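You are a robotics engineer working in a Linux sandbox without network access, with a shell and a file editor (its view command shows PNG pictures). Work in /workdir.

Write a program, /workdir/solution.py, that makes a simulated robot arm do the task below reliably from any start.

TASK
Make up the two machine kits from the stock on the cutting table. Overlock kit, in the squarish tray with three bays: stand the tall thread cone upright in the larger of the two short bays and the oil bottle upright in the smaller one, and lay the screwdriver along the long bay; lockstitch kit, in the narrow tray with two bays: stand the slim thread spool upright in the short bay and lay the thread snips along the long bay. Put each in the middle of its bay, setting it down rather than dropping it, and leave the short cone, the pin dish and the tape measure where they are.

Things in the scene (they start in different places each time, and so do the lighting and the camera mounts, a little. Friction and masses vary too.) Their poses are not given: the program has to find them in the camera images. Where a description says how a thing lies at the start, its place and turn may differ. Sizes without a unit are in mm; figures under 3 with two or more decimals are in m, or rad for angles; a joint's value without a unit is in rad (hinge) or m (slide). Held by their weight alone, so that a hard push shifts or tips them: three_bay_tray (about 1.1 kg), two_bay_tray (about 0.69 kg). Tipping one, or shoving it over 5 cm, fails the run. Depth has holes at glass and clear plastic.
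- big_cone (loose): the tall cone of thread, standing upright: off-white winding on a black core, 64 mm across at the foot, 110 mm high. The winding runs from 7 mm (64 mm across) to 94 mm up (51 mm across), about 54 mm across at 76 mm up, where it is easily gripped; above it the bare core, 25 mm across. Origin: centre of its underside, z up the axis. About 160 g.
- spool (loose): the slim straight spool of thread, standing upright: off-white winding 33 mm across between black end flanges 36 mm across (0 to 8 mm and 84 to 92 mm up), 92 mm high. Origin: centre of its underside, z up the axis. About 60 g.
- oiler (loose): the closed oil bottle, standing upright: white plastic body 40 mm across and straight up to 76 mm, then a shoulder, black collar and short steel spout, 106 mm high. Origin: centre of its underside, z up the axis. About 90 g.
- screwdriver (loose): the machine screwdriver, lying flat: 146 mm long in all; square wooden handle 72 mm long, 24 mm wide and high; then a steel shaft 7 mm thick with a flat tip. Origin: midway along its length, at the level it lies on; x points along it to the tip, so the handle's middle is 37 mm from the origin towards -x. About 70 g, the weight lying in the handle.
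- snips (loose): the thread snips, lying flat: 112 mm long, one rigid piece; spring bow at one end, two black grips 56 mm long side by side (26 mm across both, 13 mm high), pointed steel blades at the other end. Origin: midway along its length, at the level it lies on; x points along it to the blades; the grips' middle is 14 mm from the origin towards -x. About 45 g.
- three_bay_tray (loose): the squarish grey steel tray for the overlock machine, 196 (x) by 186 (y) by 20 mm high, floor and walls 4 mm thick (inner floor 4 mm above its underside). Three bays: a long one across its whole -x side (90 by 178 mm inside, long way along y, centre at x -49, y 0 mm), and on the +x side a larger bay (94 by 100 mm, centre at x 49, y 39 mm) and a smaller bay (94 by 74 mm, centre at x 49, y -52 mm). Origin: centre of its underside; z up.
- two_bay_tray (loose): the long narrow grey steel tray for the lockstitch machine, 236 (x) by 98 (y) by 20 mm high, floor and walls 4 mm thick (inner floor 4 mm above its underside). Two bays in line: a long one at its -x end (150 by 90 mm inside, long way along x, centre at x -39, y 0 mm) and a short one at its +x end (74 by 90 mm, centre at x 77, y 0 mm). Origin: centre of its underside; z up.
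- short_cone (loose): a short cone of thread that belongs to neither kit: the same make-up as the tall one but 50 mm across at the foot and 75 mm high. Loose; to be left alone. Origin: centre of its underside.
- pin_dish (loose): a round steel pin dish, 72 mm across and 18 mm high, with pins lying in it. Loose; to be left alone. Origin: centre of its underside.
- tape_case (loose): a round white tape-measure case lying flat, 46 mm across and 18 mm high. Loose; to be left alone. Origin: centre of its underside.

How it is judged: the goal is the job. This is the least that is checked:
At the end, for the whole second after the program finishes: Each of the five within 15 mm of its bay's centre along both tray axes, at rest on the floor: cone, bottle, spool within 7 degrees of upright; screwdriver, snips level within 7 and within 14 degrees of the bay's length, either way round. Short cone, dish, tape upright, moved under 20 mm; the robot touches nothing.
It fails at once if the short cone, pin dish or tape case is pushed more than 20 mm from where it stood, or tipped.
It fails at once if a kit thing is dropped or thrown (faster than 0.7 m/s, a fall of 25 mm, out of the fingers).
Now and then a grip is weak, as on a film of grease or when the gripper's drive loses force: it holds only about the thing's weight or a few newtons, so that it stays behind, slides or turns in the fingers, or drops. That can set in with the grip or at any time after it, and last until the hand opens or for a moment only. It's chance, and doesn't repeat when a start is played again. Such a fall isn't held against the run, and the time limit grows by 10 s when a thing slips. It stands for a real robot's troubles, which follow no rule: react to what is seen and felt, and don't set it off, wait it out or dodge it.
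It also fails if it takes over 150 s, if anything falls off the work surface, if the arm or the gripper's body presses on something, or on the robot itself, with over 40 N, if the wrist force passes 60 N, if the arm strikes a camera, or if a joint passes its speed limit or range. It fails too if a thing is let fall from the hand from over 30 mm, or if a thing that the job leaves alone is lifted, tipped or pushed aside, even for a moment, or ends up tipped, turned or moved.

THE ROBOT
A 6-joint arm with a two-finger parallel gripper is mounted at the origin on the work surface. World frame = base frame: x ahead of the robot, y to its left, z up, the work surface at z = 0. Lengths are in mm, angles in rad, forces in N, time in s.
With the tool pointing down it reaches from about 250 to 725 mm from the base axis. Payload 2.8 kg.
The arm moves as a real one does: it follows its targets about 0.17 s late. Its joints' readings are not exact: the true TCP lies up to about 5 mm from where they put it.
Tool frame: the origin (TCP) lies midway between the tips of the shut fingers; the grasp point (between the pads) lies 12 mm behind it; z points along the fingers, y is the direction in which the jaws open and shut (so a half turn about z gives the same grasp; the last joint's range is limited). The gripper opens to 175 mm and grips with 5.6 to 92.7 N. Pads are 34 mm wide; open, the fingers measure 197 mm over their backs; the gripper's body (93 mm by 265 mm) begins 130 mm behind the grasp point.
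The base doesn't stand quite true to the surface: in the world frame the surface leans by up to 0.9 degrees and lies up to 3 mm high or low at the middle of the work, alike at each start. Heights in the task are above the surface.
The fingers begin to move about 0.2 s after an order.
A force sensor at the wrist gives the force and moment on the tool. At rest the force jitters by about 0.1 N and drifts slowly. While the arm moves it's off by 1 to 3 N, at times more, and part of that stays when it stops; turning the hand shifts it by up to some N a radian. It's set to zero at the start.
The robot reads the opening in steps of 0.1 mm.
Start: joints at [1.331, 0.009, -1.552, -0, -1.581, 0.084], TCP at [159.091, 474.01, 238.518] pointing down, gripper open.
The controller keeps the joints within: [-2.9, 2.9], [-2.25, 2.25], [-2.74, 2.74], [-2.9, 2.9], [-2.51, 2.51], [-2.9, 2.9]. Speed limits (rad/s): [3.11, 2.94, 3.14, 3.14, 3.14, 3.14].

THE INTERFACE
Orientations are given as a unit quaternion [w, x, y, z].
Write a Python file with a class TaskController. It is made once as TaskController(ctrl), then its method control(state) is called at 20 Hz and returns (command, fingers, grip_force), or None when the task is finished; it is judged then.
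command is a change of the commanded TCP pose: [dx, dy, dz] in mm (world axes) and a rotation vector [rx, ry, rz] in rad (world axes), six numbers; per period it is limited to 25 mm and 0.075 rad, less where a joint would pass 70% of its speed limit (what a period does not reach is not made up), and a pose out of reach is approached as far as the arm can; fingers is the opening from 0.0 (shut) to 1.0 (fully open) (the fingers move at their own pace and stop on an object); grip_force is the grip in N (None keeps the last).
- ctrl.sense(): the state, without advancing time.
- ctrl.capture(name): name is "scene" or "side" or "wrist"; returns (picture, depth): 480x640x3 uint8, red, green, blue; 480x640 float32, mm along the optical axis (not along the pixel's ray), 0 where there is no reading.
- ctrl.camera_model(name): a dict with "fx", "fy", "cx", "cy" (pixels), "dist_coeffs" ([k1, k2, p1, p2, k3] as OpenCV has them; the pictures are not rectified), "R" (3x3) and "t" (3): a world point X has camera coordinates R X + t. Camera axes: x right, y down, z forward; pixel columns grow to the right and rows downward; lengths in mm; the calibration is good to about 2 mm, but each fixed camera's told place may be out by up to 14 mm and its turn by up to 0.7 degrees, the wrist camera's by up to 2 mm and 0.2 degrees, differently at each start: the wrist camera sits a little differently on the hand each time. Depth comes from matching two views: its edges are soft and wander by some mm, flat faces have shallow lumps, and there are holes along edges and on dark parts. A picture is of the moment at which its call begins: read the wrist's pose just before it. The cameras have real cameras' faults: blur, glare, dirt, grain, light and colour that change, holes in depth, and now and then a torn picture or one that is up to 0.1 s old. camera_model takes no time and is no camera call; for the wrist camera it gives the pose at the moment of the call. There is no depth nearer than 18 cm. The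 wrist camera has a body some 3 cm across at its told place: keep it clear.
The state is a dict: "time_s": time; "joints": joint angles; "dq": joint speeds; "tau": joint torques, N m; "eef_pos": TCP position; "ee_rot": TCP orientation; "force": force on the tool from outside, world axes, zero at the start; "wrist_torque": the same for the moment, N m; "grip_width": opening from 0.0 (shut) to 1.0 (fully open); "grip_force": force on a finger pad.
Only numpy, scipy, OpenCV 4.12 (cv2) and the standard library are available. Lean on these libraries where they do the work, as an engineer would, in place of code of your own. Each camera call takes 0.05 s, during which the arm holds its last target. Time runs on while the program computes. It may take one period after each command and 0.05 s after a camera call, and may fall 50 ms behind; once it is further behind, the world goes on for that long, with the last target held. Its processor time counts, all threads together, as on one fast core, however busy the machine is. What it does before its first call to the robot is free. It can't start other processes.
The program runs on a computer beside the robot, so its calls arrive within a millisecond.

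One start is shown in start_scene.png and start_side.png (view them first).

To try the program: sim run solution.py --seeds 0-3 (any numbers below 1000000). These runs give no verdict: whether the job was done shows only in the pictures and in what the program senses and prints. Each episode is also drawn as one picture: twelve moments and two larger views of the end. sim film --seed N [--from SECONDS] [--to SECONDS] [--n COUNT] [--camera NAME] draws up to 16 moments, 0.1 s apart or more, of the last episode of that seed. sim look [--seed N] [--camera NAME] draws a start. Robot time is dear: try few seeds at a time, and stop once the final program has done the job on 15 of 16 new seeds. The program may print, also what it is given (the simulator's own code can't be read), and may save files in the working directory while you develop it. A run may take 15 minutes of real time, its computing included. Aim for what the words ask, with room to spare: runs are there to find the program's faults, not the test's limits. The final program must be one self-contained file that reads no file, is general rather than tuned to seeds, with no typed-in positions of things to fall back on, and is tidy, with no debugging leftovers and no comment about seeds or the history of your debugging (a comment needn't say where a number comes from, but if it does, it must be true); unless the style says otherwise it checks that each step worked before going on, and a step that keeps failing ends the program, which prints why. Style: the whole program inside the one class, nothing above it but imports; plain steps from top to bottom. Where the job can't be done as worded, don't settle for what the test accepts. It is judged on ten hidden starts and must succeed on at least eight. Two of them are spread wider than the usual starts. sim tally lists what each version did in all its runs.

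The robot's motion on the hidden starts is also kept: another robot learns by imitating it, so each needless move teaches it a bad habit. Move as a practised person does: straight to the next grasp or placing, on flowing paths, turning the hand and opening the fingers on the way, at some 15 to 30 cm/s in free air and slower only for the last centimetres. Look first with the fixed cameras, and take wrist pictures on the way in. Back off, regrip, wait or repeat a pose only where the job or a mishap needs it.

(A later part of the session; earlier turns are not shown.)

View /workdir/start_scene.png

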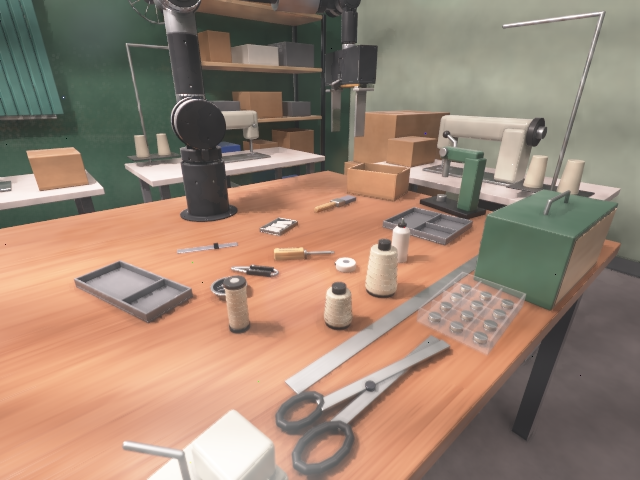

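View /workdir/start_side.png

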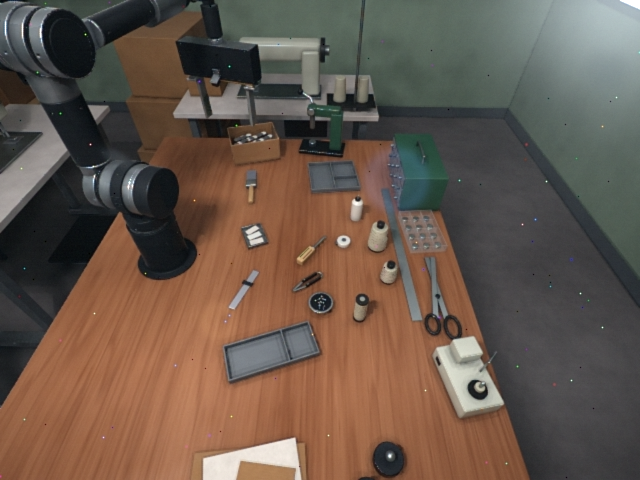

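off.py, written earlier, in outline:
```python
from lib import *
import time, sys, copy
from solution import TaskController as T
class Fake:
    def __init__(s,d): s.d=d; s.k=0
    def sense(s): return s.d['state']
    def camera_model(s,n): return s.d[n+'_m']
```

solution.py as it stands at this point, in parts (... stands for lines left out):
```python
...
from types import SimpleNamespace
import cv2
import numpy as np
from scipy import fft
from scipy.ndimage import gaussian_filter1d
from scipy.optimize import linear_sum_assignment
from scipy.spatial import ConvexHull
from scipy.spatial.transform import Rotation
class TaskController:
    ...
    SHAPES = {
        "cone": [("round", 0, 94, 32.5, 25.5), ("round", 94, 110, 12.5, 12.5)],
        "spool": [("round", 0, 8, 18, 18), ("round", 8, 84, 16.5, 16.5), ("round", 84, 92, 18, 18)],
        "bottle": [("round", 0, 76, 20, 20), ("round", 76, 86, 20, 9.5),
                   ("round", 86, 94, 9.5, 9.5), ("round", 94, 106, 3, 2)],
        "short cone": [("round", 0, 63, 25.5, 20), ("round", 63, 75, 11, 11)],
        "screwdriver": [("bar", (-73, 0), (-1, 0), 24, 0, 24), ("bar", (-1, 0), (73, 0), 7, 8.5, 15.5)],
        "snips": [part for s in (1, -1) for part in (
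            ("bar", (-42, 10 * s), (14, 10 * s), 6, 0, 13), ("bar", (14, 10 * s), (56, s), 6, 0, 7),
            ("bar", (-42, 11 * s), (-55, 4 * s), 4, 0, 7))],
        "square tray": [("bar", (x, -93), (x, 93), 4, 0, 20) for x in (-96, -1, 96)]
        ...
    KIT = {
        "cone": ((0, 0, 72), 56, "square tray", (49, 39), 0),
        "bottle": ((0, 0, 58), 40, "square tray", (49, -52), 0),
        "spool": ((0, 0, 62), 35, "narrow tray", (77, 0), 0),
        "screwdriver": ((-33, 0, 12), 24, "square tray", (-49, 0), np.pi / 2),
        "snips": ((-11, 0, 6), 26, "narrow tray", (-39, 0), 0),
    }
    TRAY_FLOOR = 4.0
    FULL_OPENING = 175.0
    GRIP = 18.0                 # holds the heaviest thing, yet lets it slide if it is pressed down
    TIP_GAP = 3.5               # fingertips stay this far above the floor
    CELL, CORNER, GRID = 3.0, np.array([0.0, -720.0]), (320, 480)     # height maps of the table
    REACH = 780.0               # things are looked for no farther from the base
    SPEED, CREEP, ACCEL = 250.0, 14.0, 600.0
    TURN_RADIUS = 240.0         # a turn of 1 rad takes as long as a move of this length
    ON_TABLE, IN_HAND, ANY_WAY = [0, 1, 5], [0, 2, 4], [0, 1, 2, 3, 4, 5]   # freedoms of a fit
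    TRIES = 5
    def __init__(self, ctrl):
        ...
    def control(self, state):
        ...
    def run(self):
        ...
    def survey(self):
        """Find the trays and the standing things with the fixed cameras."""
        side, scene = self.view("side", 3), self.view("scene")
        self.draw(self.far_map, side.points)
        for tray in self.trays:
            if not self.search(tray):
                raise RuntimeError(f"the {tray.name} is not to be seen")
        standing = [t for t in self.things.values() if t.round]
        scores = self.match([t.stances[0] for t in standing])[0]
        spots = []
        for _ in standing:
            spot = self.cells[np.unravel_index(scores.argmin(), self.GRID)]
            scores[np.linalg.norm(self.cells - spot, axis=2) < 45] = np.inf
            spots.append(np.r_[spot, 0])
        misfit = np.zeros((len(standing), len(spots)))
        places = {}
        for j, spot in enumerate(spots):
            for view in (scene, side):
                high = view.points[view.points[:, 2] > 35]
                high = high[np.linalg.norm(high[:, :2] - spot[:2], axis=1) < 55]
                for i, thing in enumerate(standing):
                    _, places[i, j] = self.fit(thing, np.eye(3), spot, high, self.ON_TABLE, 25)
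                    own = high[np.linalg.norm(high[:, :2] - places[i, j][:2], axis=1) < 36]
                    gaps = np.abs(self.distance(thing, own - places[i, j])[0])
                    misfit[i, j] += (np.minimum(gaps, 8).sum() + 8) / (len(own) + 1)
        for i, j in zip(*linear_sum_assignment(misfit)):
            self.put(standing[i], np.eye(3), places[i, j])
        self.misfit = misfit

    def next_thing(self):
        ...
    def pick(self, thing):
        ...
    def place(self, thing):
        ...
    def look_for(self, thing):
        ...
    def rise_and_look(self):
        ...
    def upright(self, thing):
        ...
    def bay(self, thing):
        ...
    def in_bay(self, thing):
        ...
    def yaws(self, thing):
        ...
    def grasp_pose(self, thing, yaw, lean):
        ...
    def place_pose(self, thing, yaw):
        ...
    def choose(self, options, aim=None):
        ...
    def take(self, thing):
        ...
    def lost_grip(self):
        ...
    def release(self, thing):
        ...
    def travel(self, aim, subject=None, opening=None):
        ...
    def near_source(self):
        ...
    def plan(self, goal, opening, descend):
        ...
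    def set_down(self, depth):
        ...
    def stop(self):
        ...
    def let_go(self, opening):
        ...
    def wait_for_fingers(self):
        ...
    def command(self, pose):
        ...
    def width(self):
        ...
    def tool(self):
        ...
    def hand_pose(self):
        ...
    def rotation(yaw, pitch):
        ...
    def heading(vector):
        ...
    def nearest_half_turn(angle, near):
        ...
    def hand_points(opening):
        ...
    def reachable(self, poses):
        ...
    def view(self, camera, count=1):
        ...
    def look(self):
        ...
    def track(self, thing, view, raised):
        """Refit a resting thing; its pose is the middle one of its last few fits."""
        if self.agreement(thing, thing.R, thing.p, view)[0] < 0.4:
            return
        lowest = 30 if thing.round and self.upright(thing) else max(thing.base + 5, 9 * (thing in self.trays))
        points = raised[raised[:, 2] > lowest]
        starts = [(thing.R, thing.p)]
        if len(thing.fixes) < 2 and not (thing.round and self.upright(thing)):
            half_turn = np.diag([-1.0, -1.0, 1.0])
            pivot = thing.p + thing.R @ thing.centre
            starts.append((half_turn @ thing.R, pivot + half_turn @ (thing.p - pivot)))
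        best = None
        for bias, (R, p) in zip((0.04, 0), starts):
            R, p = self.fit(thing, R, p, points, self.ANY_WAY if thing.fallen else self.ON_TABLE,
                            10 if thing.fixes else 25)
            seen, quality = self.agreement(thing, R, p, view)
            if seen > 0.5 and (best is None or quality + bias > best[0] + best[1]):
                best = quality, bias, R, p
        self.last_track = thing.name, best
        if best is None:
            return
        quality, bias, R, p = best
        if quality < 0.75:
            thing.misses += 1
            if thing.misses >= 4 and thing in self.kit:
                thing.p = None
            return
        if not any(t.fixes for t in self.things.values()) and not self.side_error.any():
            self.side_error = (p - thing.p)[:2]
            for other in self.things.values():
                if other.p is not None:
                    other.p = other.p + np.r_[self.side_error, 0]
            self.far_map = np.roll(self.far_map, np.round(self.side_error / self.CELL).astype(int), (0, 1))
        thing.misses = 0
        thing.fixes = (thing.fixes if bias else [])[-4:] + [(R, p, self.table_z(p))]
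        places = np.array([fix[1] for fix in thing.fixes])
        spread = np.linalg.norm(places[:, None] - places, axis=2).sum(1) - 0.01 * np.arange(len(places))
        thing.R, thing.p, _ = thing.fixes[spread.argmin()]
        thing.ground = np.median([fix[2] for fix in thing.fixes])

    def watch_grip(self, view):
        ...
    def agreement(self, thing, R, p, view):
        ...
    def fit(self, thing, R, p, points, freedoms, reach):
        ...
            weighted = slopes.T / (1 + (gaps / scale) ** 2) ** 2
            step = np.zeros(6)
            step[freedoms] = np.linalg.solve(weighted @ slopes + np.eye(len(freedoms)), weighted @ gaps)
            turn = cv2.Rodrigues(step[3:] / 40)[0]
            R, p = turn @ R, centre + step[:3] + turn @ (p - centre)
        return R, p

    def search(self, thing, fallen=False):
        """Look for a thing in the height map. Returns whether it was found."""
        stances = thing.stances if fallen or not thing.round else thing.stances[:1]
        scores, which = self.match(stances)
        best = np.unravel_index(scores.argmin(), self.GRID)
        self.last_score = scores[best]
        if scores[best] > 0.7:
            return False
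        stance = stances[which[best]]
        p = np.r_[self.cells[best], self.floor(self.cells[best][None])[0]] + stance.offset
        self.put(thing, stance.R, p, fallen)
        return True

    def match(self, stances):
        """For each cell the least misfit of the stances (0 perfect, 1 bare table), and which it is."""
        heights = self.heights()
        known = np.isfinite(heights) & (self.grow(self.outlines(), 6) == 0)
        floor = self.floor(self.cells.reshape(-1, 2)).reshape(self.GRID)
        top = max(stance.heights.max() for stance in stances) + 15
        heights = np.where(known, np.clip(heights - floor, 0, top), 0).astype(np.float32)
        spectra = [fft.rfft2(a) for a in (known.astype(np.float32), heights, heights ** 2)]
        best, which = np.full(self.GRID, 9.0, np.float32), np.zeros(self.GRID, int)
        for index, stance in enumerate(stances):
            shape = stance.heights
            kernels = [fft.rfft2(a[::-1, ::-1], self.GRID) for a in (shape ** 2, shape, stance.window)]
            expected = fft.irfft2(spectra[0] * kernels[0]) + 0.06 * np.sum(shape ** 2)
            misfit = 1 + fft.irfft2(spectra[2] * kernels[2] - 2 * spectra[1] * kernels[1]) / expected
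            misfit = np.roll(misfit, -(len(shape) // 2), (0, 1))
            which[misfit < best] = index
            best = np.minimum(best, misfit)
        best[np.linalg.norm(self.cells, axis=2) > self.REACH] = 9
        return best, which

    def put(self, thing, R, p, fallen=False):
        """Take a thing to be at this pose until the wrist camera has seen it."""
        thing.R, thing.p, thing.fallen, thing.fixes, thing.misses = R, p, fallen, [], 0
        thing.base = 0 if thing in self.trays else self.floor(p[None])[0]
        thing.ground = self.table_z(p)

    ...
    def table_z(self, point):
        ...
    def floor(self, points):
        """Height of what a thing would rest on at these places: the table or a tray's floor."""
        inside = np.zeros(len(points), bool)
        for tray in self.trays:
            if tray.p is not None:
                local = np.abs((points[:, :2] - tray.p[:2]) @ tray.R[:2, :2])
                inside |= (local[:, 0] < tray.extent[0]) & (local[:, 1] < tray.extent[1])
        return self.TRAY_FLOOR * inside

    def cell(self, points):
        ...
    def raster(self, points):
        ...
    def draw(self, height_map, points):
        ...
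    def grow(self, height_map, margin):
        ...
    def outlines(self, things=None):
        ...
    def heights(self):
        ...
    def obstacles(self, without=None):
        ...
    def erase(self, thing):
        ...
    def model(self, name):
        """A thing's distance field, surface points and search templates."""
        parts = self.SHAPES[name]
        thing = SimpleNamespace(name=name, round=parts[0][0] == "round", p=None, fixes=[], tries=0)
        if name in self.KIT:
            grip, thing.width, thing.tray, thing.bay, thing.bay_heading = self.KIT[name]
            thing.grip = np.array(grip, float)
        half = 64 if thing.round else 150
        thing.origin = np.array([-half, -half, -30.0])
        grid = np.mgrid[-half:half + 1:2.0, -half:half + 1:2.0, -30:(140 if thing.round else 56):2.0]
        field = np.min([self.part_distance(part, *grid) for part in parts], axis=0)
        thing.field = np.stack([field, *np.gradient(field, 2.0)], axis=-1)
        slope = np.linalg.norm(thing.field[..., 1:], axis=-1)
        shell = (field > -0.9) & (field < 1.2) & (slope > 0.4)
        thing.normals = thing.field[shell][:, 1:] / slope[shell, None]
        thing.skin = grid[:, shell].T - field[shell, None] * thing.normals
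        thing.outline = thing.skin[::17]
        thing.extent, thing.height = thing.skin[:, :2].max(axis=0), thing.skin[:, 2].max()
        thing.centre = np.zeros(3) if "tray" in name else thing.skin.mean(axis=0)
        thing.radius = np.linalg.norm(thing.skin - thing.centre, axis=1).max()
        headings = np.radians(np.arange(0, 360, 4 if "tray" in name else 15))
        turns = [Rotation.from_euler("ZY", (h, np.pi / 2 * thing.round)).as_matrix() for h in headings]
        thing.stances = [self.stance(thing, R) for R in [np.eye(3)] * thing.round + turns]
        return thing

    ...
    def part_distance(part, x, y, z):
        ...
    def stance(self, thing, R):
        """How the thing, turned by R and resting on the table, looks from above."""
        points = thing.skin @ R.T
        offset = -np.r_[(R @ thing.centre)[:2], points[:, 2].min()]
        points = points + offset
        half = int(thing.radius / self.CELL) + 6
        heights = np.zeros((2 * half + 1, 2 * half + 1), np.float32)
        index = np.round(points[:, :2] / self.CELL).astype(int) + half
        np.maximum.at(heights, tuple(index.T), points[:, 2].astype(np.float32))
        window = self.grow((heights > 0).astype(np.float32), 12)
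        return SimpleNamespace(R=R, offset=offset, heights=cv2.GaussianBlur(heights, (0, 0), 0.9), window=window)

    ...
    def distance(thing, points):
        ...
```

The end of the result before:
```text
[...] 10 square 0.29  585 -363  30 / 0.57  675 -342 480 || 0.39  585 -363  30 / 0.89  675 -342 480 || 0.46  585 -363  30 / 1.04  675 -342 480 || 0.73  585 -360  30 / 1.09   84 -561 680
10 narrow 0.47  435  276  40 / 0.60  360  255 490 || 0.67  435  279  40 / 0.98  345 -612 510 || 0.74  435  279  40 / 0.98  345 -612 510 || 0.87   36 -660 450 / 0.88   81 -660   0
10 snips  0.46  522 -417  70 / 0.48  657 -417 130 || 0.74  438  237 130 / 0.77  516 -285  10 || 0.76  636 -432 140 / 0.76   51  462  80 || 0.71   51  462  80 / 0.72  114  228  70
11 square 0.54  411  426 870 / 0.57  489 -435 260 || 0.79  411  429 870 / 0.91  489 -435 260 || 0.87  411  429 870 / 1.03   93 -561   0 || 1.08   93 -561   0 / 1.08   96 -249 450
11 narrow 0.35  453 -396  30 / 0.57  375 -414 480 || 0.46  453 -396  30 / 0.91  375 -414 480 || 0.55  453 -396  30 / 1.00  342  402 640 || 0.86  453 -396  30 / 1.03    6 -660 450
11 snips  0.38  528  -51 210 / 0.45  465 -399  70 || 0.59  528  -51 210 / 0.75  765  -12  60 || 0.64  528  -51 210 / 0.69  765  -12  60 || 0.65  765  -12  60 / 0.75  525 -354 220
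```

```bash
cd /workdir; cat > t3.py <<'E'
from off import *
def ridge(c,H,s=1.0):
    k=np.isfinite(H).astype(np.float32); h=np.clip(np.nan_to_num(H),0,20)*k
    f=cv2.GaussianBlur(h,(0,0),s)/(cv2.GaussianBlur(k,(0,0),s)+.02)
    r=cv2.morphologyEx(f,cv2.MORPH_TOPHAT,np.ones((9,9),np.uint8))
    r[c.grow((np.nan_to_num(H)>35).astype(np.uint8),15)>0]=0
    return np.clip(r,0,7)
def match(c,t,R):
    Rs=cv2.resize(R,None,fx=.5,fy=.5,interpolation=cv2.INTER_AREA)
    best=np.full(Rs.shape,-1.,np.float32); wh=np.zeros(Rs.shape,int)
    for i,s in enumerate(t.stances):
        T_=cv2.GaussianBlur(s.heights,(0,0),1.2)[::2,::2]
        W=cv2.dilate(s.window,np.ones((5,5),np.uint8))[::2,::2]
        K=(T_-T_.sum()/W.sum())*W; K/=np.abs(K).sum()/2
        m=cv2.filter2D(Rs,-1,K,borderType=cv2.BORDER_CONSTANT); wh[m>best]=i; best=np.maximum(best,m)
    cells=c.cells[::2,::2]
    best[np.linalg.norm(cells,axis=2)>780]=-9
    o=[]
    for _ in range(3):
        ij=np.unravel_index(best.argmax(),best.shape); o.append('%.2f %4d %4d %3d'%(best[ij],*cells[ij],wh[ij]*4)); best[np.linalg.norm(cells-cells[ij],axis=2)<150]=-9
    return ' / '.join(o)
ims=[]
for k in range(12):
    c=T(Fake(load(k))); c.state=c.ctrl.sense(); c.draw(c.far_map,c.view('side',3).points)
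    R=ridge(c,c.far_map); ims.append(R*36)
    for t in c.trays:
        t0=time.time(); print(k,t.name[:6].ljust(6),match(c,t,R),round(time.time()-t0,2))
cv2.imwrite('pics/a.png',np.vstack([np.hstack(ims[i:i+4]) for i in (0,4,8)]))
E
python3 t3.py
```

View /workdir/pics/a.png

```text
0 square 4.70  504  414 340 / 2.90  648 -396 100 / 1.68  510 -324 280 0.23
0 narrow 5.39  612 -360   8 / 3.21  552  420 252 / 2.46  768  108   0 0.22
1 square 4.89  420 -318  16 / 2.07  606  348  84 / 1.24  492  450 268 0.24
1 narrow 3.57  588  390 356 / 3.48  450 -282 288 / 2.33  498 -426 108 0.22
2 square 4.39  480  348 344 / 2.69  522 -240 252 / 1.73  672 -288 252 0.24
2 narrow 5.04  528 -294 344 / 3.24  528  360 256 / 2.28  678 -342 164 0.22
3 square 5.25  360 -336   4 / 2.10  606  318  76 / 1.30  510  444 252 0.23
3 narrow 3.77  588  372 348 / 3.49  402 -312 276 / 2.18  414 -462  96 0.22
4 square 4.60  420  324 344 / 2.67  486 -444  76 / 1.68  384 -324 256 0.24
4 narrow 5.05  468 -396 348 / 3.14  468  330 252 / 2.24  618 -432 168 0.26
5 square 4.85  510 -312 352 / 2.56  588  282  72 / 1.55  492  414 252 0.26
5 narrow 4.41  576  336 344 / 3.25  558 -300 264 / 2.46  534 -450  80 0.24
6 square 4.30  516  348  12 / 2.72  438 -330  84 / 1.82  324 -222 264 0.23
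6 narrow 5.38  414 -282 356 / 3.24  552  378 280 / 2.22  774   84   8 0.22
7 square 4.89  408 -276 348 / 2.31  378  402 284 / 1.78  456  -96  80 0.23
7 narrow 3.99  408  360  16 / 3.25  456 -264 260 / 2.28  426 -414  76 0.22
8 square 3.73  546  372 356 / 2.68  540 -258  84 / 1.83  426 -150 260 0.24
8 narrow 4.85  516 -216 352 / 2.40  492  324 268 / 2.20  366 -192 352 0.22
9 square 4.76  528  348 340 / 2.96  432 -294  76 / 1.74  330 -174 256 0.23
9 narrow 5.41  414 -246 344 / 3.22  576  354 252 / 2.44  528  210  72 0.22
10 square 5.11  588 -360  12 / 2.58  474  246 108 / 2.00  324  300 288 0.24
10 narrow 4.73  432  282  16 / 3.75  624 -330 280 / 2.08  582  318 192 0.22
11 square 4.36  414  432 348 / 2.98  486 -432 104 / 1.70  342 -372 284 0.23
11 narrow 5.31  450 -396  12 / 3.24  462  444 256 / 2.50  600 -360 192 0.21
[ WARN:0@17.188] global loadsave.cpp:1063 imwrite_ Unsupported depth image for selected encoder is fallbacked to CV_8U.
```

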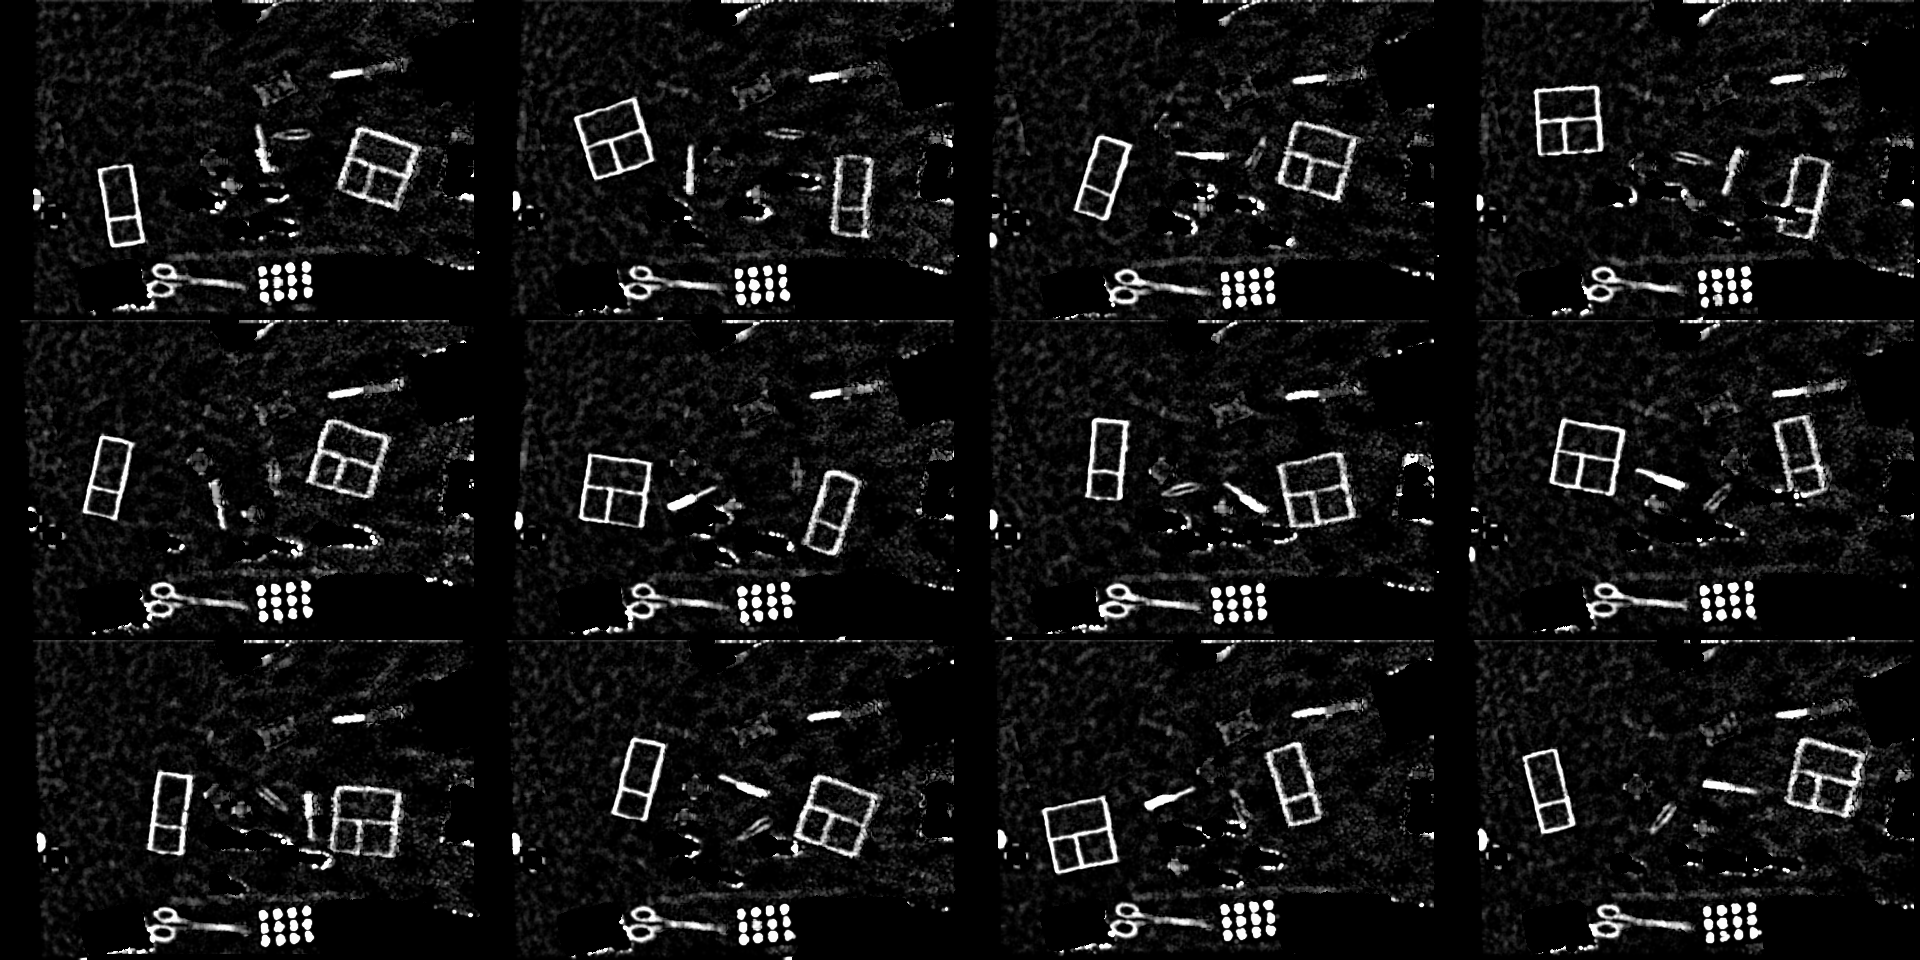

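```bash
cd /workdir; python3 - <<'E'
s=open('solution.py').read()
s=s.replace('''        for tray in self.trays:
            if not self.search(tray):
                raise RuntimeError(f"the {tray.name} is not to be seen")
        standing''','''        self.find_trays()
        standing''')
s=s.replace('''    def search(self, thing, fallen=False):''','''    def find_trays(self):
        """Match the trays' walls to the thin ridges in the side camera's height map."""
        known, heights = np.isfinite(self.far_map).astype(np.float32), np.nan_to_num(self.far_map)
        filled = cv2.GaussianBlur(np.clip(heights, 0, 20), (0, 0), 1) / (cv2.GaussianBlur(known, (0, 0), 1) + 0.02)
        ridges = np.minimum(cv2.morphologyEx(filled, cv2.MORPH_TOPHAT, np.ones((9, 9))), 7)
        ridges[self.grow(heights, 15) > 35] = 0
        cells = self.cells[::2, ::2]
        for tray in self.trays:
            ridges[self.grow(self.outlines(), 15) > 0] = 0
            coarse = cv2.blur(ridges, (3, 3))[::2, ::2]
            contrasts = []
            for stance in tray.stances:
                walls, around = stance.heights[::2, ::2], self.grow(stance.window, 6)[::2, ::2]
                kernel = walls / walls.sum() - around / around.sum()
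                contrasts.append(cv2.filter2D(coarse, -1, kernel, borderType=cv2.BORDER_CONSTANT))
            contrasts = np.array(contrasts) * (np.linalg.norm(cells, axis=2) < self.REACH)
            index, row, column = np.unravel_index(contrasts.argmax(), contrasts.shape)
            self.last_score = contrasts.max()
            if contrasts.max() < 1.5:
                raise RuntimeError(f"the {tray.name} is not to be seen")
            self.put(tray, tray.stances[index].R, np.r_[cells[row, column], 0])

    def search(self, thing, fallen=False):''')
s=s.replace('''        scores, which = self.match(stances)
''','''        scores, which = self.match(stances, in_trays=fallen)
''')
s=s.replace("def match(self, stances):","def match(self, stances, in_trays=False):")
s=s.replace('''        best[np.linalg.norm(self.cells, axis=2) > self.REACH] = 9
''','''        best[np.linalg.norm(self.cells, axis=2) > self.REACH] = 9
        if not in_trays:
            best[self.grow(floor, 15) > 0] = 9
''')
s=s.replace("half = int(thing.radius / self.CELL) + 6","half = 2 * int(thing.radius / self.CELL / 2) + 8")
s=s.replace('4 if "tray" in name','5 if "tray" in name')
open('solution.py','w').write(s)
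s=open('off.py').read()
s=s.replace("    sc=[]\n","    sc=[c.last_score]\n")
open('off.py','w').write(s)
E
OPENBLAS_NUM_THREADS=1 python3 off.py
cat > rep.py <<'E'
from off import *
class Rep:
    def __init__(s,fr): s.fr=fr; s.i=2
    def f(s,n): return s.fr[{'scene':0,'side':1}.get(n,s.i)]
    def sense(s): return s.fr[s.i][2]
    def camera_model(s,n): return s.f(n)[1]
    def capture(s,n): return s.f(n)[3:]
for f in sorted(glob.glob('ex/e*.pkl'))[:2]:
    log,fr=pickle.load(open(f,'rb')); r=Rep(fr); c=T(r); c.state=r.sense(); c.survey()
    tr=c.track; lines={}
    def track(t,v,ra):
        c.last_track=None; tr(t,v,ra)
        if c.last_track and c.last_track[1]:
            q,b,R,p=c.last_track[1]; lines.setdefault(t.name,[]).append('%d:q%.2f%s(%.1f %.1f %.0f g%.1f)'%(r.i,q,'' if b else 'FLIP',p[0],p[1],np.degrees(c.heading(R[:,0])),c.table_z(p)))
    c.track=track
    for n in('screwdriver','snips'): c.search(c.things[n])
    p0={n:t.p.copy() for n,t in c.things.items()}; ts=[]
    for r.i in range(3,27):
        t=time.process_time(); c.look(); ts.append(time.process_time()-t)
    print('ms',np.round(np.array(ts)*1e3),c.side_error)
    for n,l in lines.items(): print(n,p0[n],' '.join(l))
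    for n in('screwdriver','snips'):
        c.things[n].p=None
    for n in('screwdriver','snips'):
        t=time.process_time(); c.search(c.things[n]); print(n,c.things[n].p,c.last_score,time.process_time()-t)
E
OPENBLAS_NUM_THREADS=1 python3 rep.py
```

View /workdir/pics/a.png

```text
init 1.0349955558776855
0 0.5 margin 3.56 [2.18 2.3  2.74 2.25] [3.01 0.26 0.34]
1 0.5 margin 3.03 [1.91 3.15 2.77 1.95] [2.14 0.16 0.32]
2 0.49 margin 4.14 [2.01 2.23 2.73 2.65] [3.04 0.21 0.35]
3 0.49 margin 3.49 [2.04 3.16 2.36 2.4 ] [2.28 0.25 0.22]
4 0.5 margin 4.16 [3.33 2.34 1.74 2.06] [2.86 0.2  0.51]
5 0.48 margin 3.79 [2.43 2.06 2.11 2.55] [2.62 0.24 0.36]
6 0.5 margin 3.06 [2.09 2.39 2.85 2.14] [3.08 0.28 0.21]
7 0.51 margin 3.84 [2.04 2.91 2.48 2.05] [2.44 0.23 0.3 ]
8 0.52 margin 3.99 [2.28 2.83 2.37 2.39] [2.82 0.27 0.37]
9 0.5 margin 4.68 [1.93 2.25 1.81 2.49] [3.22 0.28 0.32]
10 0.52 margin 3.76 [2.06 2.7  2.28 2.65] [2.69 0.21 0.5 ]
ms [14. 12. 12. 14. 15. 13. 11. 11. 11. 19. 18. 15. 10. 10. 12. 12. 12. 14. 15. 13.  9. 12. 14. 11.] [ 8.44 -6.89]
square tray [414. 324.   0.] 4:q0.99(422.4 317.1 -17 g-9.1) 5:q1.00(422.8 318.1 -17 g-9.0) 6:q0.99(423.5 319.2 -17 g-8.8) 7:q0.98(423.3 320.8 -17 g-8.4) 8:q0.97(423.2 322.1 -17 g-8.1) 9:q0.99(423.5 321.9 -17 g-8.0) 10:q0.99(423.4 322.2 -17 g-8.0) 11:q0.97(423.7 322.7 -18 g-8.0) 12:q0.99(424.8 323.4 -17 g-7.7)
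snips [469.37  96.     0.  ] 6:q0.98(474.3 99.5 1 g-5.5) 7:q0.99(474.9 100.8 2 g-5.5) 12:q0.96(476.0 102.3 2 g-5.3) 13:q1.00(476.7 103.4 2 g-5.1) 14:q1.00(477.0 104.6 2 g-4.8) 18:q1.00(478.5 104.5 1 g-4.8) 19:q1.00(477.8 103.7 2 g-5.1) 20:q1.00(477.3 103.0 2 g-5.3) 21:q1.00(476.5 103.1 2 g-5.3) 22:q1.00(477.4 103.4 2 g-5.1)
cone [640.05 260.13   0.  ] 7:q0.86(645.2 259.8 -2 g-10.5) 8:q0.88(645.3 260.2 1 g-10.3) 9:q0.88(645.7 260.2 2 g-10.2) 10:q0.89(645.5 260.6 1 g-10.2) 11:q0.90(645.8 260.9 2 g-10.1) 12:q0.97(646.5 261.8 -0 g-9.9) 13:q0.87(647.0 262.3 2 g-9.5)
spool [670.14  72.97   0.  ] 12:q0.97(674.0 73.3 0 g-7.7) 13:q0.96(674.3 73.1 1 g-7.5) 14:q0.93(674.9 72.0 1 g-7.2) 15:q0.97(674.9 74.9 2 g-6.9) 16:q0.97(676.1 74.8 0 g-6.9) 17:q0.97(676.1 74.2 1 g-6.9) 20:q0.97(674.5 72.6 0 g-7.5) 21:q0.98(674.3 72.3 0 g-7.5)
screwdriver [553.5  -66.77   0.  ] 12:q0.87(556.2 -66.1 10 g-4.1) 13:q0.86(557.7 -65.2 9 g-4.1) 14:q0.87(557.5 -64.6 10 g-3.9) 17:q0.93(558.7 -64.6 10 g-3.8) 18:q0.94(556.9 -65.0 10 g-3.8) 19:q0.93(553.7 -66.2 10 g-3.8) 20:q0.91(555.0 -66.6 10 g-3.9) 21:q0.90(555.2 -66.8 10 g-3.9) 22:q0.93(557.4 -65.8 9 g-3.9) 23:q0.95(557.6 -64.6 11 g-3.8) 24:q0.90(558.9 -62.1 11 g-3.4) 25:q0.89(560.2 -62.4 10 g-2.9)
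short cone [689.19  -5.98   0.  ] 13:q0.86(691.2 -5.9 -0 g-6.7) 14:q0.90(691.8 -5.3 1 g-6.5) 15:q0.93(692.6 -5.0 2 g-6.3) 16:q0.91(692.5 -4.5 4 g-6.2) 17:q0.94(692.1 -5.0 0 g-6.2) 18:q0.89(691.9 -5.7 1 g-6.4) 19:q0.85(691.1 -6.4 1 g-6.5) 20:q0.93(690.9 -7.2 -2 g-6.6) 21:q0.93(690.9 -7.0 1 g-6.6) 22:q0.83(691.7 -6.5 1 g-6.5)
bottle [ 659.11 -238.36    0.  ] 24:q0.82(663.7 -234.3 3 g-2.9)
narrow tray [ 474. -396.    0.] 25:q0.98(473.9 -392.3 -13 g1.1) 26:q0.99(474.8 -392.5 -14 g1.3)
screwdriver [559.5  -60.77   0.  ] 0.21457171 0.0595149479999999
snips [475.37 102.     0.  ] 0.2974897 0.056261828999999874
ms [13. 11. 15. 13. 14. 12. 11. 12. 12. 13. 21. 21. 17. 17. 19. 16. 12. 15. 14. 12. 13. 14. 15. 13.] [ 0.72 -3.18]
snips [460.63 225.     0.  ] 4:q0.97(461.4 221.8 -180 g-5.9) 5:q0.99(464.5 222.9 179 g-6.1) 6:q0.99(465.1 224.4 180 g-6.1) 7:q0.96(464.9 225.3 179 g-5.9) 8:q1.00(465.9 226.2 179 g-5.8) 9:q1.00(466.0 226.1 180 g-5.7) 10:q0.99(467.3 224.6 179 g-5.9) 11:q1.00(466.5 226.5 179 g-5.7) 12:q0.97(466.7 227.7 179 g-5.5) 14:q0.98(469.4 228.4 179 g-5.0) 17:q0.99(470.4 229.1 179 g-4.7) 18:q0.99(469.7 228.7 -180 g-4.9)
narrow tray [576. 336.   0.] 5:q0.74FLIP(582.1 325.7 161 g-9.4) 6:q0.99(582.5 327.1 -19 g-9.2) 7:q0.98(583.4 328.2 -19 g-9.0) 8:q1.00(583.6 329.1 -19 g-8.8) 9:q1.00(583.6 329.4 -19 g-8.8) 10:q0.99(585.4 327.3 -19 g-8.8) 11:q1.00(583.9 330.0 -19 g-8.7) 12:q1.00(584.6 330.3 -19 g-8.4) 13:q0.99(585.7 330.8 -19 g-8.1)
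cone [660.29  89.19   0.  ] 12:q0.85(662.5 88.6 1 g-6.0) 13:q0.91(663.2 89.1 1 g-5.8) 14:q0.91(664.8 90.5 2 g-5.7) 15:q0.92(664.7 90.2 -0 g-5.5) 16:q0.89(665.2 90.0 3 g-5.4) 17:q0.91(664.9 90.2 1 g-5.5) 20:q0.95(663.1 89.7 3 g-5.9) 21:q0.92(663.0 89.4 2 g-5.9)
bottle [693.85 -42.65   0.  ] 13:q0.89(696.4 -43.2 0 g-4.5) 14:q0.85(696.9 -42.9 -1 g-4.4) 15:q0.90(697.8 -42.7 -3 g-4.3) 16:q0.91(698.2 -42.7 -2 g-4.2) 17:q0.90(697.8 -42.5 -2 g-4.2) 18:q0.86(697.3 -42.1 -3 g-4.3) 19:q0.93(696.2 -42.8 -3 g-4.4)
short cone [584.07 -41.62   0.  ] 13:q0.85(584.7 -38.4 -1 g-3.2) 14:q0.86(585.5 -39.0 -2 g-3.1) 15:q0.89(586.0 -37.8 -3 g-2.9) 16:q0.90(586.6 -37.6 -2 g-2.9) 17:q0.88(586.2 -37.6 -4 g-2.9) 18:q0.91(585.2 -37.9 -1 g-3.0) 19:q0.85(584.7 -38.5 -1 g-3.1) 20:q0.83(584.3 -38.2 -5 g-3.2) 21:q0.86(583.7 -38.2 1 g-3.2) 22:q0.90(584.7 -38.0 -7 g-3.1) 23:q0.91(586.5 -38.0 -5 g-2.9)
screwdriver [529.91 -87.52   0.  ] 13:q0.90(531.0 -83.0 114 g-1.9) 14:q0.91(532.2 -82.6 113 g-1.8) 15:q0.90(532.7 -83.0 114 g-1.7) 16:q0.89(533.8 -85.2 114 g-1.7) 17:q0.87(534.1 -85.5 113 g-1.6) 20:q0.95(531.5 -80.6 115 g-2.0) 21:q0.95(531.5 -80.5 114 g-2.0) 23:q0.98(534.0 -82.6 113 g-1.7) 24:q0.95(536.4 -82.5 113 g-1.3) 25:q0.93(538.5 -83.5 113 g-1.0) 26:q0.94(539.6 -83.6 113 g-0.6)
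spool [ 615.2  -102.92    0.  ] 14:q0.97(618.1 -103.2 0 g-2.6) 15:q0.93(618.2 -103.2 -1 g-2.5) 16:q0.94(617.8 -103.2 0 g-2.5) 17:q0.95(618.1 -103.3 1 g-2.5) 18:q0.96(617.6 -103.1 -2 g-2.6) 19:q0.98(617.2 -103.4 -2 g-2.6) 22:q0.96(617.4 -103.4 -1 g-2.7) 23:q0.97(619.5 -102.8 -2 g-2.5)
square tray [ 510. -312.    0.] 24:q0.99(512.2 -314.0 -9 g1.3) 25:q0.98(513.5 -313.6 -9 g1.5) 26:q0.98(514.2 -313.9 -9 g1.6)
screwdriver [ 571.09 -146.48    0.  ] 0.26373494 0.06933188399999946
snips [469.63 228.     0.  ] 0.35056788 0.05934298699999996
Traceback (most recent call last):
  File "/workdir/off.py", line 27, in <module>
    for u in uv[::2]: im[int(u[1]),int(u[0])]=(0,255,0)
                      ~~^^^^^^^^^^^^^^^^^^^^^
IndexError: index 769 is out of bounds for axis 0 with size 768
```

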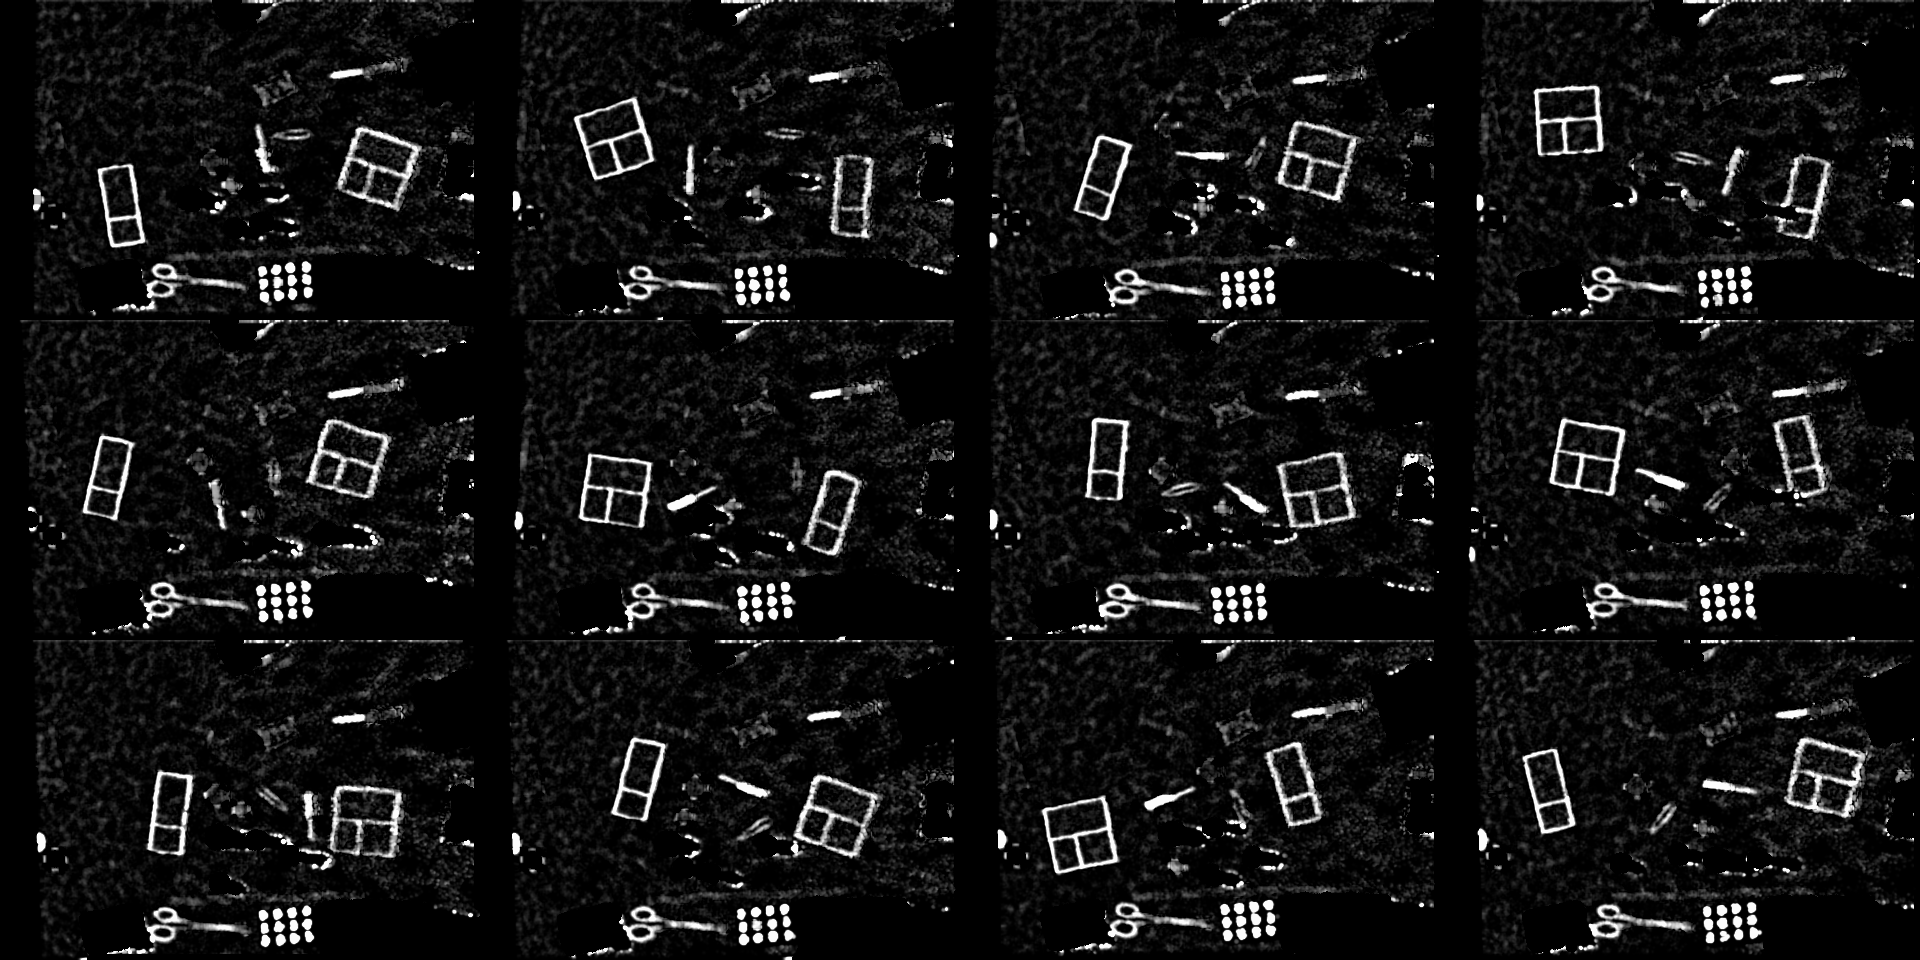

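```bash
cd /workdir; python3 - <<'E'
s=open('solution.py').read()
s=s.replace('''        heights = np.where(known, np.clip(heights - floor, 0, top), 0).astype(np.float32)
        spectra = [fft.rfft2(a) for a in (known.astype(np.float32), heights, heights ** 2)]''','''        heights = np.where(known, np.clip(heights - floor, 0, top), 0).astype(np.float32)
        known = known.astype(np.float32)
        heights = known * cv2.GaussianBlur(heights, (0, 0), 0.9) / (cv2.GaussianBlur(known, (0, 0), 0.9) + 1e-3)
        spectra = [fft.rfft2(a) for a in (known, heights, heights ** 2)]''')
s=s.replace("heights=cv2.GaussianBlur(heights, (0, 0), 0.9), window","heights=cv2.GaussianBlur(heights, (0, 0), 1.1), window")
a=s.index("        starts = [(thing.R, thing.p)]"); b=s.index("            thing.misses += 1")
s=s[:a]+'''        freedoms = self.ANY_WAY if thing.fallen else self.ON_TABLE
        R, p = self.fit(thing, thing.R, thing.p, points, freedoms, 10 if thing.fixes else 25)
        seen, quality = self.agreement(thing, R, p, view)
        self.last_track = thing.name, (quality, seen, R, p)
        if seen < 0.5:
            return
        if len(thing.fixes) < 3 and not standing:
            half_turn, pivot = np.diag([-1.0, -1.0, 1.0]), p + R @ thing.centre
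            turned = self.fit(thing, half_turn @ R, pivot + half_turn @ (p - pivot), points, freedoms, 20)
            turned_seen, turned_quality = self.agreement(thing, *turned, view)
            if turned_seen > 0.5 and turned_quality > max(quality + 0.04, 0.65):
                (R, p), quality, thing.fixes = turned, turned_quality, []
                self.last_track = thing.name + 'FLIP', (quality, seen, R, p)
        if quality < 0.65:
'''+s[b:]
s=s.replace('''        lowest = 30 if thing.round and self.upright(thing) else max(thing.base + 5, 9 * (thing in self.trays))
        points = raised[raised[:, 2] > lowest]''','''        standing = thing.round and self.upright(thing)
        points = raised[raised[:, 2] > (30 if standing else thing.base + 5)]''')
s=s.replace("thing.base = 0 if thing in self.trays else self.floor(p[None])[0]","thing.base = self.floor(p[None])[0]")
s=s.replace("thing.fixes = (thing.fixes if bias else [])[-4:]","thing.fixes = thing.fixes[-4:]")
s=s.replace("thing.misses >= 4 and thing in self.kit","thing.misses >= 4 and thing.name in self.KIT")
s=s.replace('''        thing.centre = np.zeros(3) if "tray" in name else thing.skin.mean(axis=0)''','''        thing.centre = thing.skin.mean(axis=0) if thing.round else thing.grip''')
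s=s.replace('''        if name in self.KIT:
            grip, thing.width, thing.tray, thing.bay, thing.bay_heading = self.KIT[name]
            thing.grip = np.array(grip, float)''','''        if name in self.KIT:
            thing.grip[:], thing.width, thing.tray, thing.bay, thing.bay_heading = self.KIT[name]''')
s=s.replace('''"round", p=None, fixes=[], tries=0)''','''"round", grip=np.zeros(3),
                                p=None, fixes=[], tries=0)''')
s=s.replace('''        if not any(t.fixes for t in self.things.values()) and not self.side_error.any():
            self.side_error = (p - thing.p)[:2]''','''        if not self.side_error.any():
            self.side_error = (p + R @ thing.centre - thing.p - thing.R @ thing.centre)[:2]''')
open('solution.py','w').write(s)
E
cat > dev.py <<'E'
import numpy as np, pickle, os, time, traceback
ns={}; exec(compile(open('/workdir/solution.py').read(),'solution.py','exec'),ns)
np.set_printoptions(precision=1,suppress=True,linewidth=200)
class Rec:
    def __init__(s,c): s.c=c; s.fr=[]
    def sense(s): return s.c.sense()
    def camera_model(s,n): return s.c.camera_model(n)
    def capture(s,n):
        m=s.c.camera_model(n); st=s.c.sense(); r=s.c.capture(n); s.fr.append((n,m,st,r[0][::2,::2].copy(),r[1])); return r
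class TaskController(ns['TaskController']):
    def __init__(s,ctrl):
        super().__init__(Rec(ctrl)); s.log=[]; s.ev=[]
    def say(s,*a,show=True):
        l='%.2f '%s.state['time_s']+' '.join(str(x) for x in a); s.ev.append(l)
        if show: print(l)
    def control(s,st):
        try: r=super().control(st)
        except Exception: traceback.print_exc(); print(traceback.format_exc()); r=None
        s.log.append((st,s.target.copy(),s.opening,r))
        if r is None:
            for t in s.kit:
                if t.p is not None: print('  final',t.name,t.p-s.bay(t)[0],len(t.fixes),t.tries,end=';')
            tag='%d_%d'%(time.time()%1e6,os.getpid()); print('\n',tag)
            pickle.dump((s.log,s.ctrl.fr,s.ev),open('/workdir/runs/%s.pkl'%tag,'wb'))
        return r
    def pick(s,t):
        s.say('pick',t.name,t.p,'fix',len(t.fixes),show=False); r=yield from super().pick(t)
        if r: s.say('PICK',t.name,r)
        else: s.say('got',t.name,'w %.1f'%s.width(),'G',s.held.p,'yaw %.0f pitch %.0f'%tuple(np.degrees(s.target[3:])),'f %.1f'%s.state['grip_force'],show=False)
        return r
    def set_down(s,d):
        z=s.target[2]; yield from super().set_down(d); s.say('set down',s.held.thing.name,'by %.1f of %.1f'%(z-s.target[2],d),'dF',s.state['force']-s.force,show=False)
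    def search(s,t,fallen=False):
        r=super().search(t,fallen); s.say('search',t.name,r,t.p,'up %.2f'%t.R[2,2] if r else '','%.2f'%getattr(s,'last_score',-1),show=fallen); return r
    def watch_grip(s,v):
        p=s.held.p.copy(); super().watch_grip(v)
        s.say('  grip',np.round(getattr(s,'last_grip',0),2).tolist(),'w %.1f f %.1f'%(s.width(),s.state['grip_force']),show=False)
        if (p!=s.held.p).any(): s.say('SLID',s.held.thing.name,p,s.held.p,'tilt %.0f'%np.degrees(np.arctan2(s.held.R[0,2],-s.held.R[2,2])),'w %.1f f %.1f'%(s.width(),s.state['grip_force']))
    def track(s,t,v,ra):
        s.last_track=None; super().track(t,v,ra)
        if s.last_track: n,(q,se,R,p)=s.last_track; s.say('    ',n,'q%.2f s%.2f'%(q,se),p,'%.0f up%.2f'%(np.degrees(s.heading(R[:,0])),R[2,2]),show=False)
    def choose(s,o,aim=None):
        r=super().choose(o,aim); s.say('choose',r[0][:3],np.degrees(r[0][3:]),r[1:],show=False); return r
E
mkdir -p runs; sim run dev.py --seeds 0-1
```

```text
seed 0: ran (13.6 s, 0.65 s of it while the program computed)
  peaks (forces smoothed over 0.04 s; joint_speed as a share of its limit): {'wrist_N': 29.85, 'joint_speed': 0.21}
  printed:
    9.01 SLID bottle [ 0.1 -0.  46.9] [-8.4  0.  45.4] tilt 8 w 39.5 f 18.0
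    9.96 SLID bottle [-8.4  0.  45.4] [-7.7  0.  43.5] tilt 7 w 39.5 f 17.9
    Stopped: the bottle will not go down into its bay
      final cone [  32.1 -581.3   -4. ] 0 0;  final bottle [  40.4 -299.    -4. ] 3 1;  final spool [-24.4 418.5  -4. ] 5 0;
     214649_13568
seed 1: ran (13.03 s, 0.73 s of it while the program computed)
  peaks (forces smoothed over 0.04 s; joint_speed as a share of its limit): {'wrist_N': 6.19, 'joint_speed': 0.22}
  printed:
    5.03 PICK spool not gripped as expected
    spool: not gripped as expected
    6.58 PICK spool not where it was thought to be
    spool: not where it was thought to be
    7.97 search spool True [574. -87.  18.] up 0.00 0.30
    11.68 PICK spool not gripped as expected
    spool: not gripped as expected
    Stopped: no way of holding the hand is within reach
      final cone [181.   95.5  -4. ] 3 0;  final bottle [147.6 402.7  -4. ] 5 0;  final spool [ -70.2 -478.2    4.8] 0 4;
     214649_13569
seed 0 drawn, picture: /workdir/pics/film_17_0.png
seed 1 drawn, picture: /workdir/pics/film_17_1.png
2 run
```

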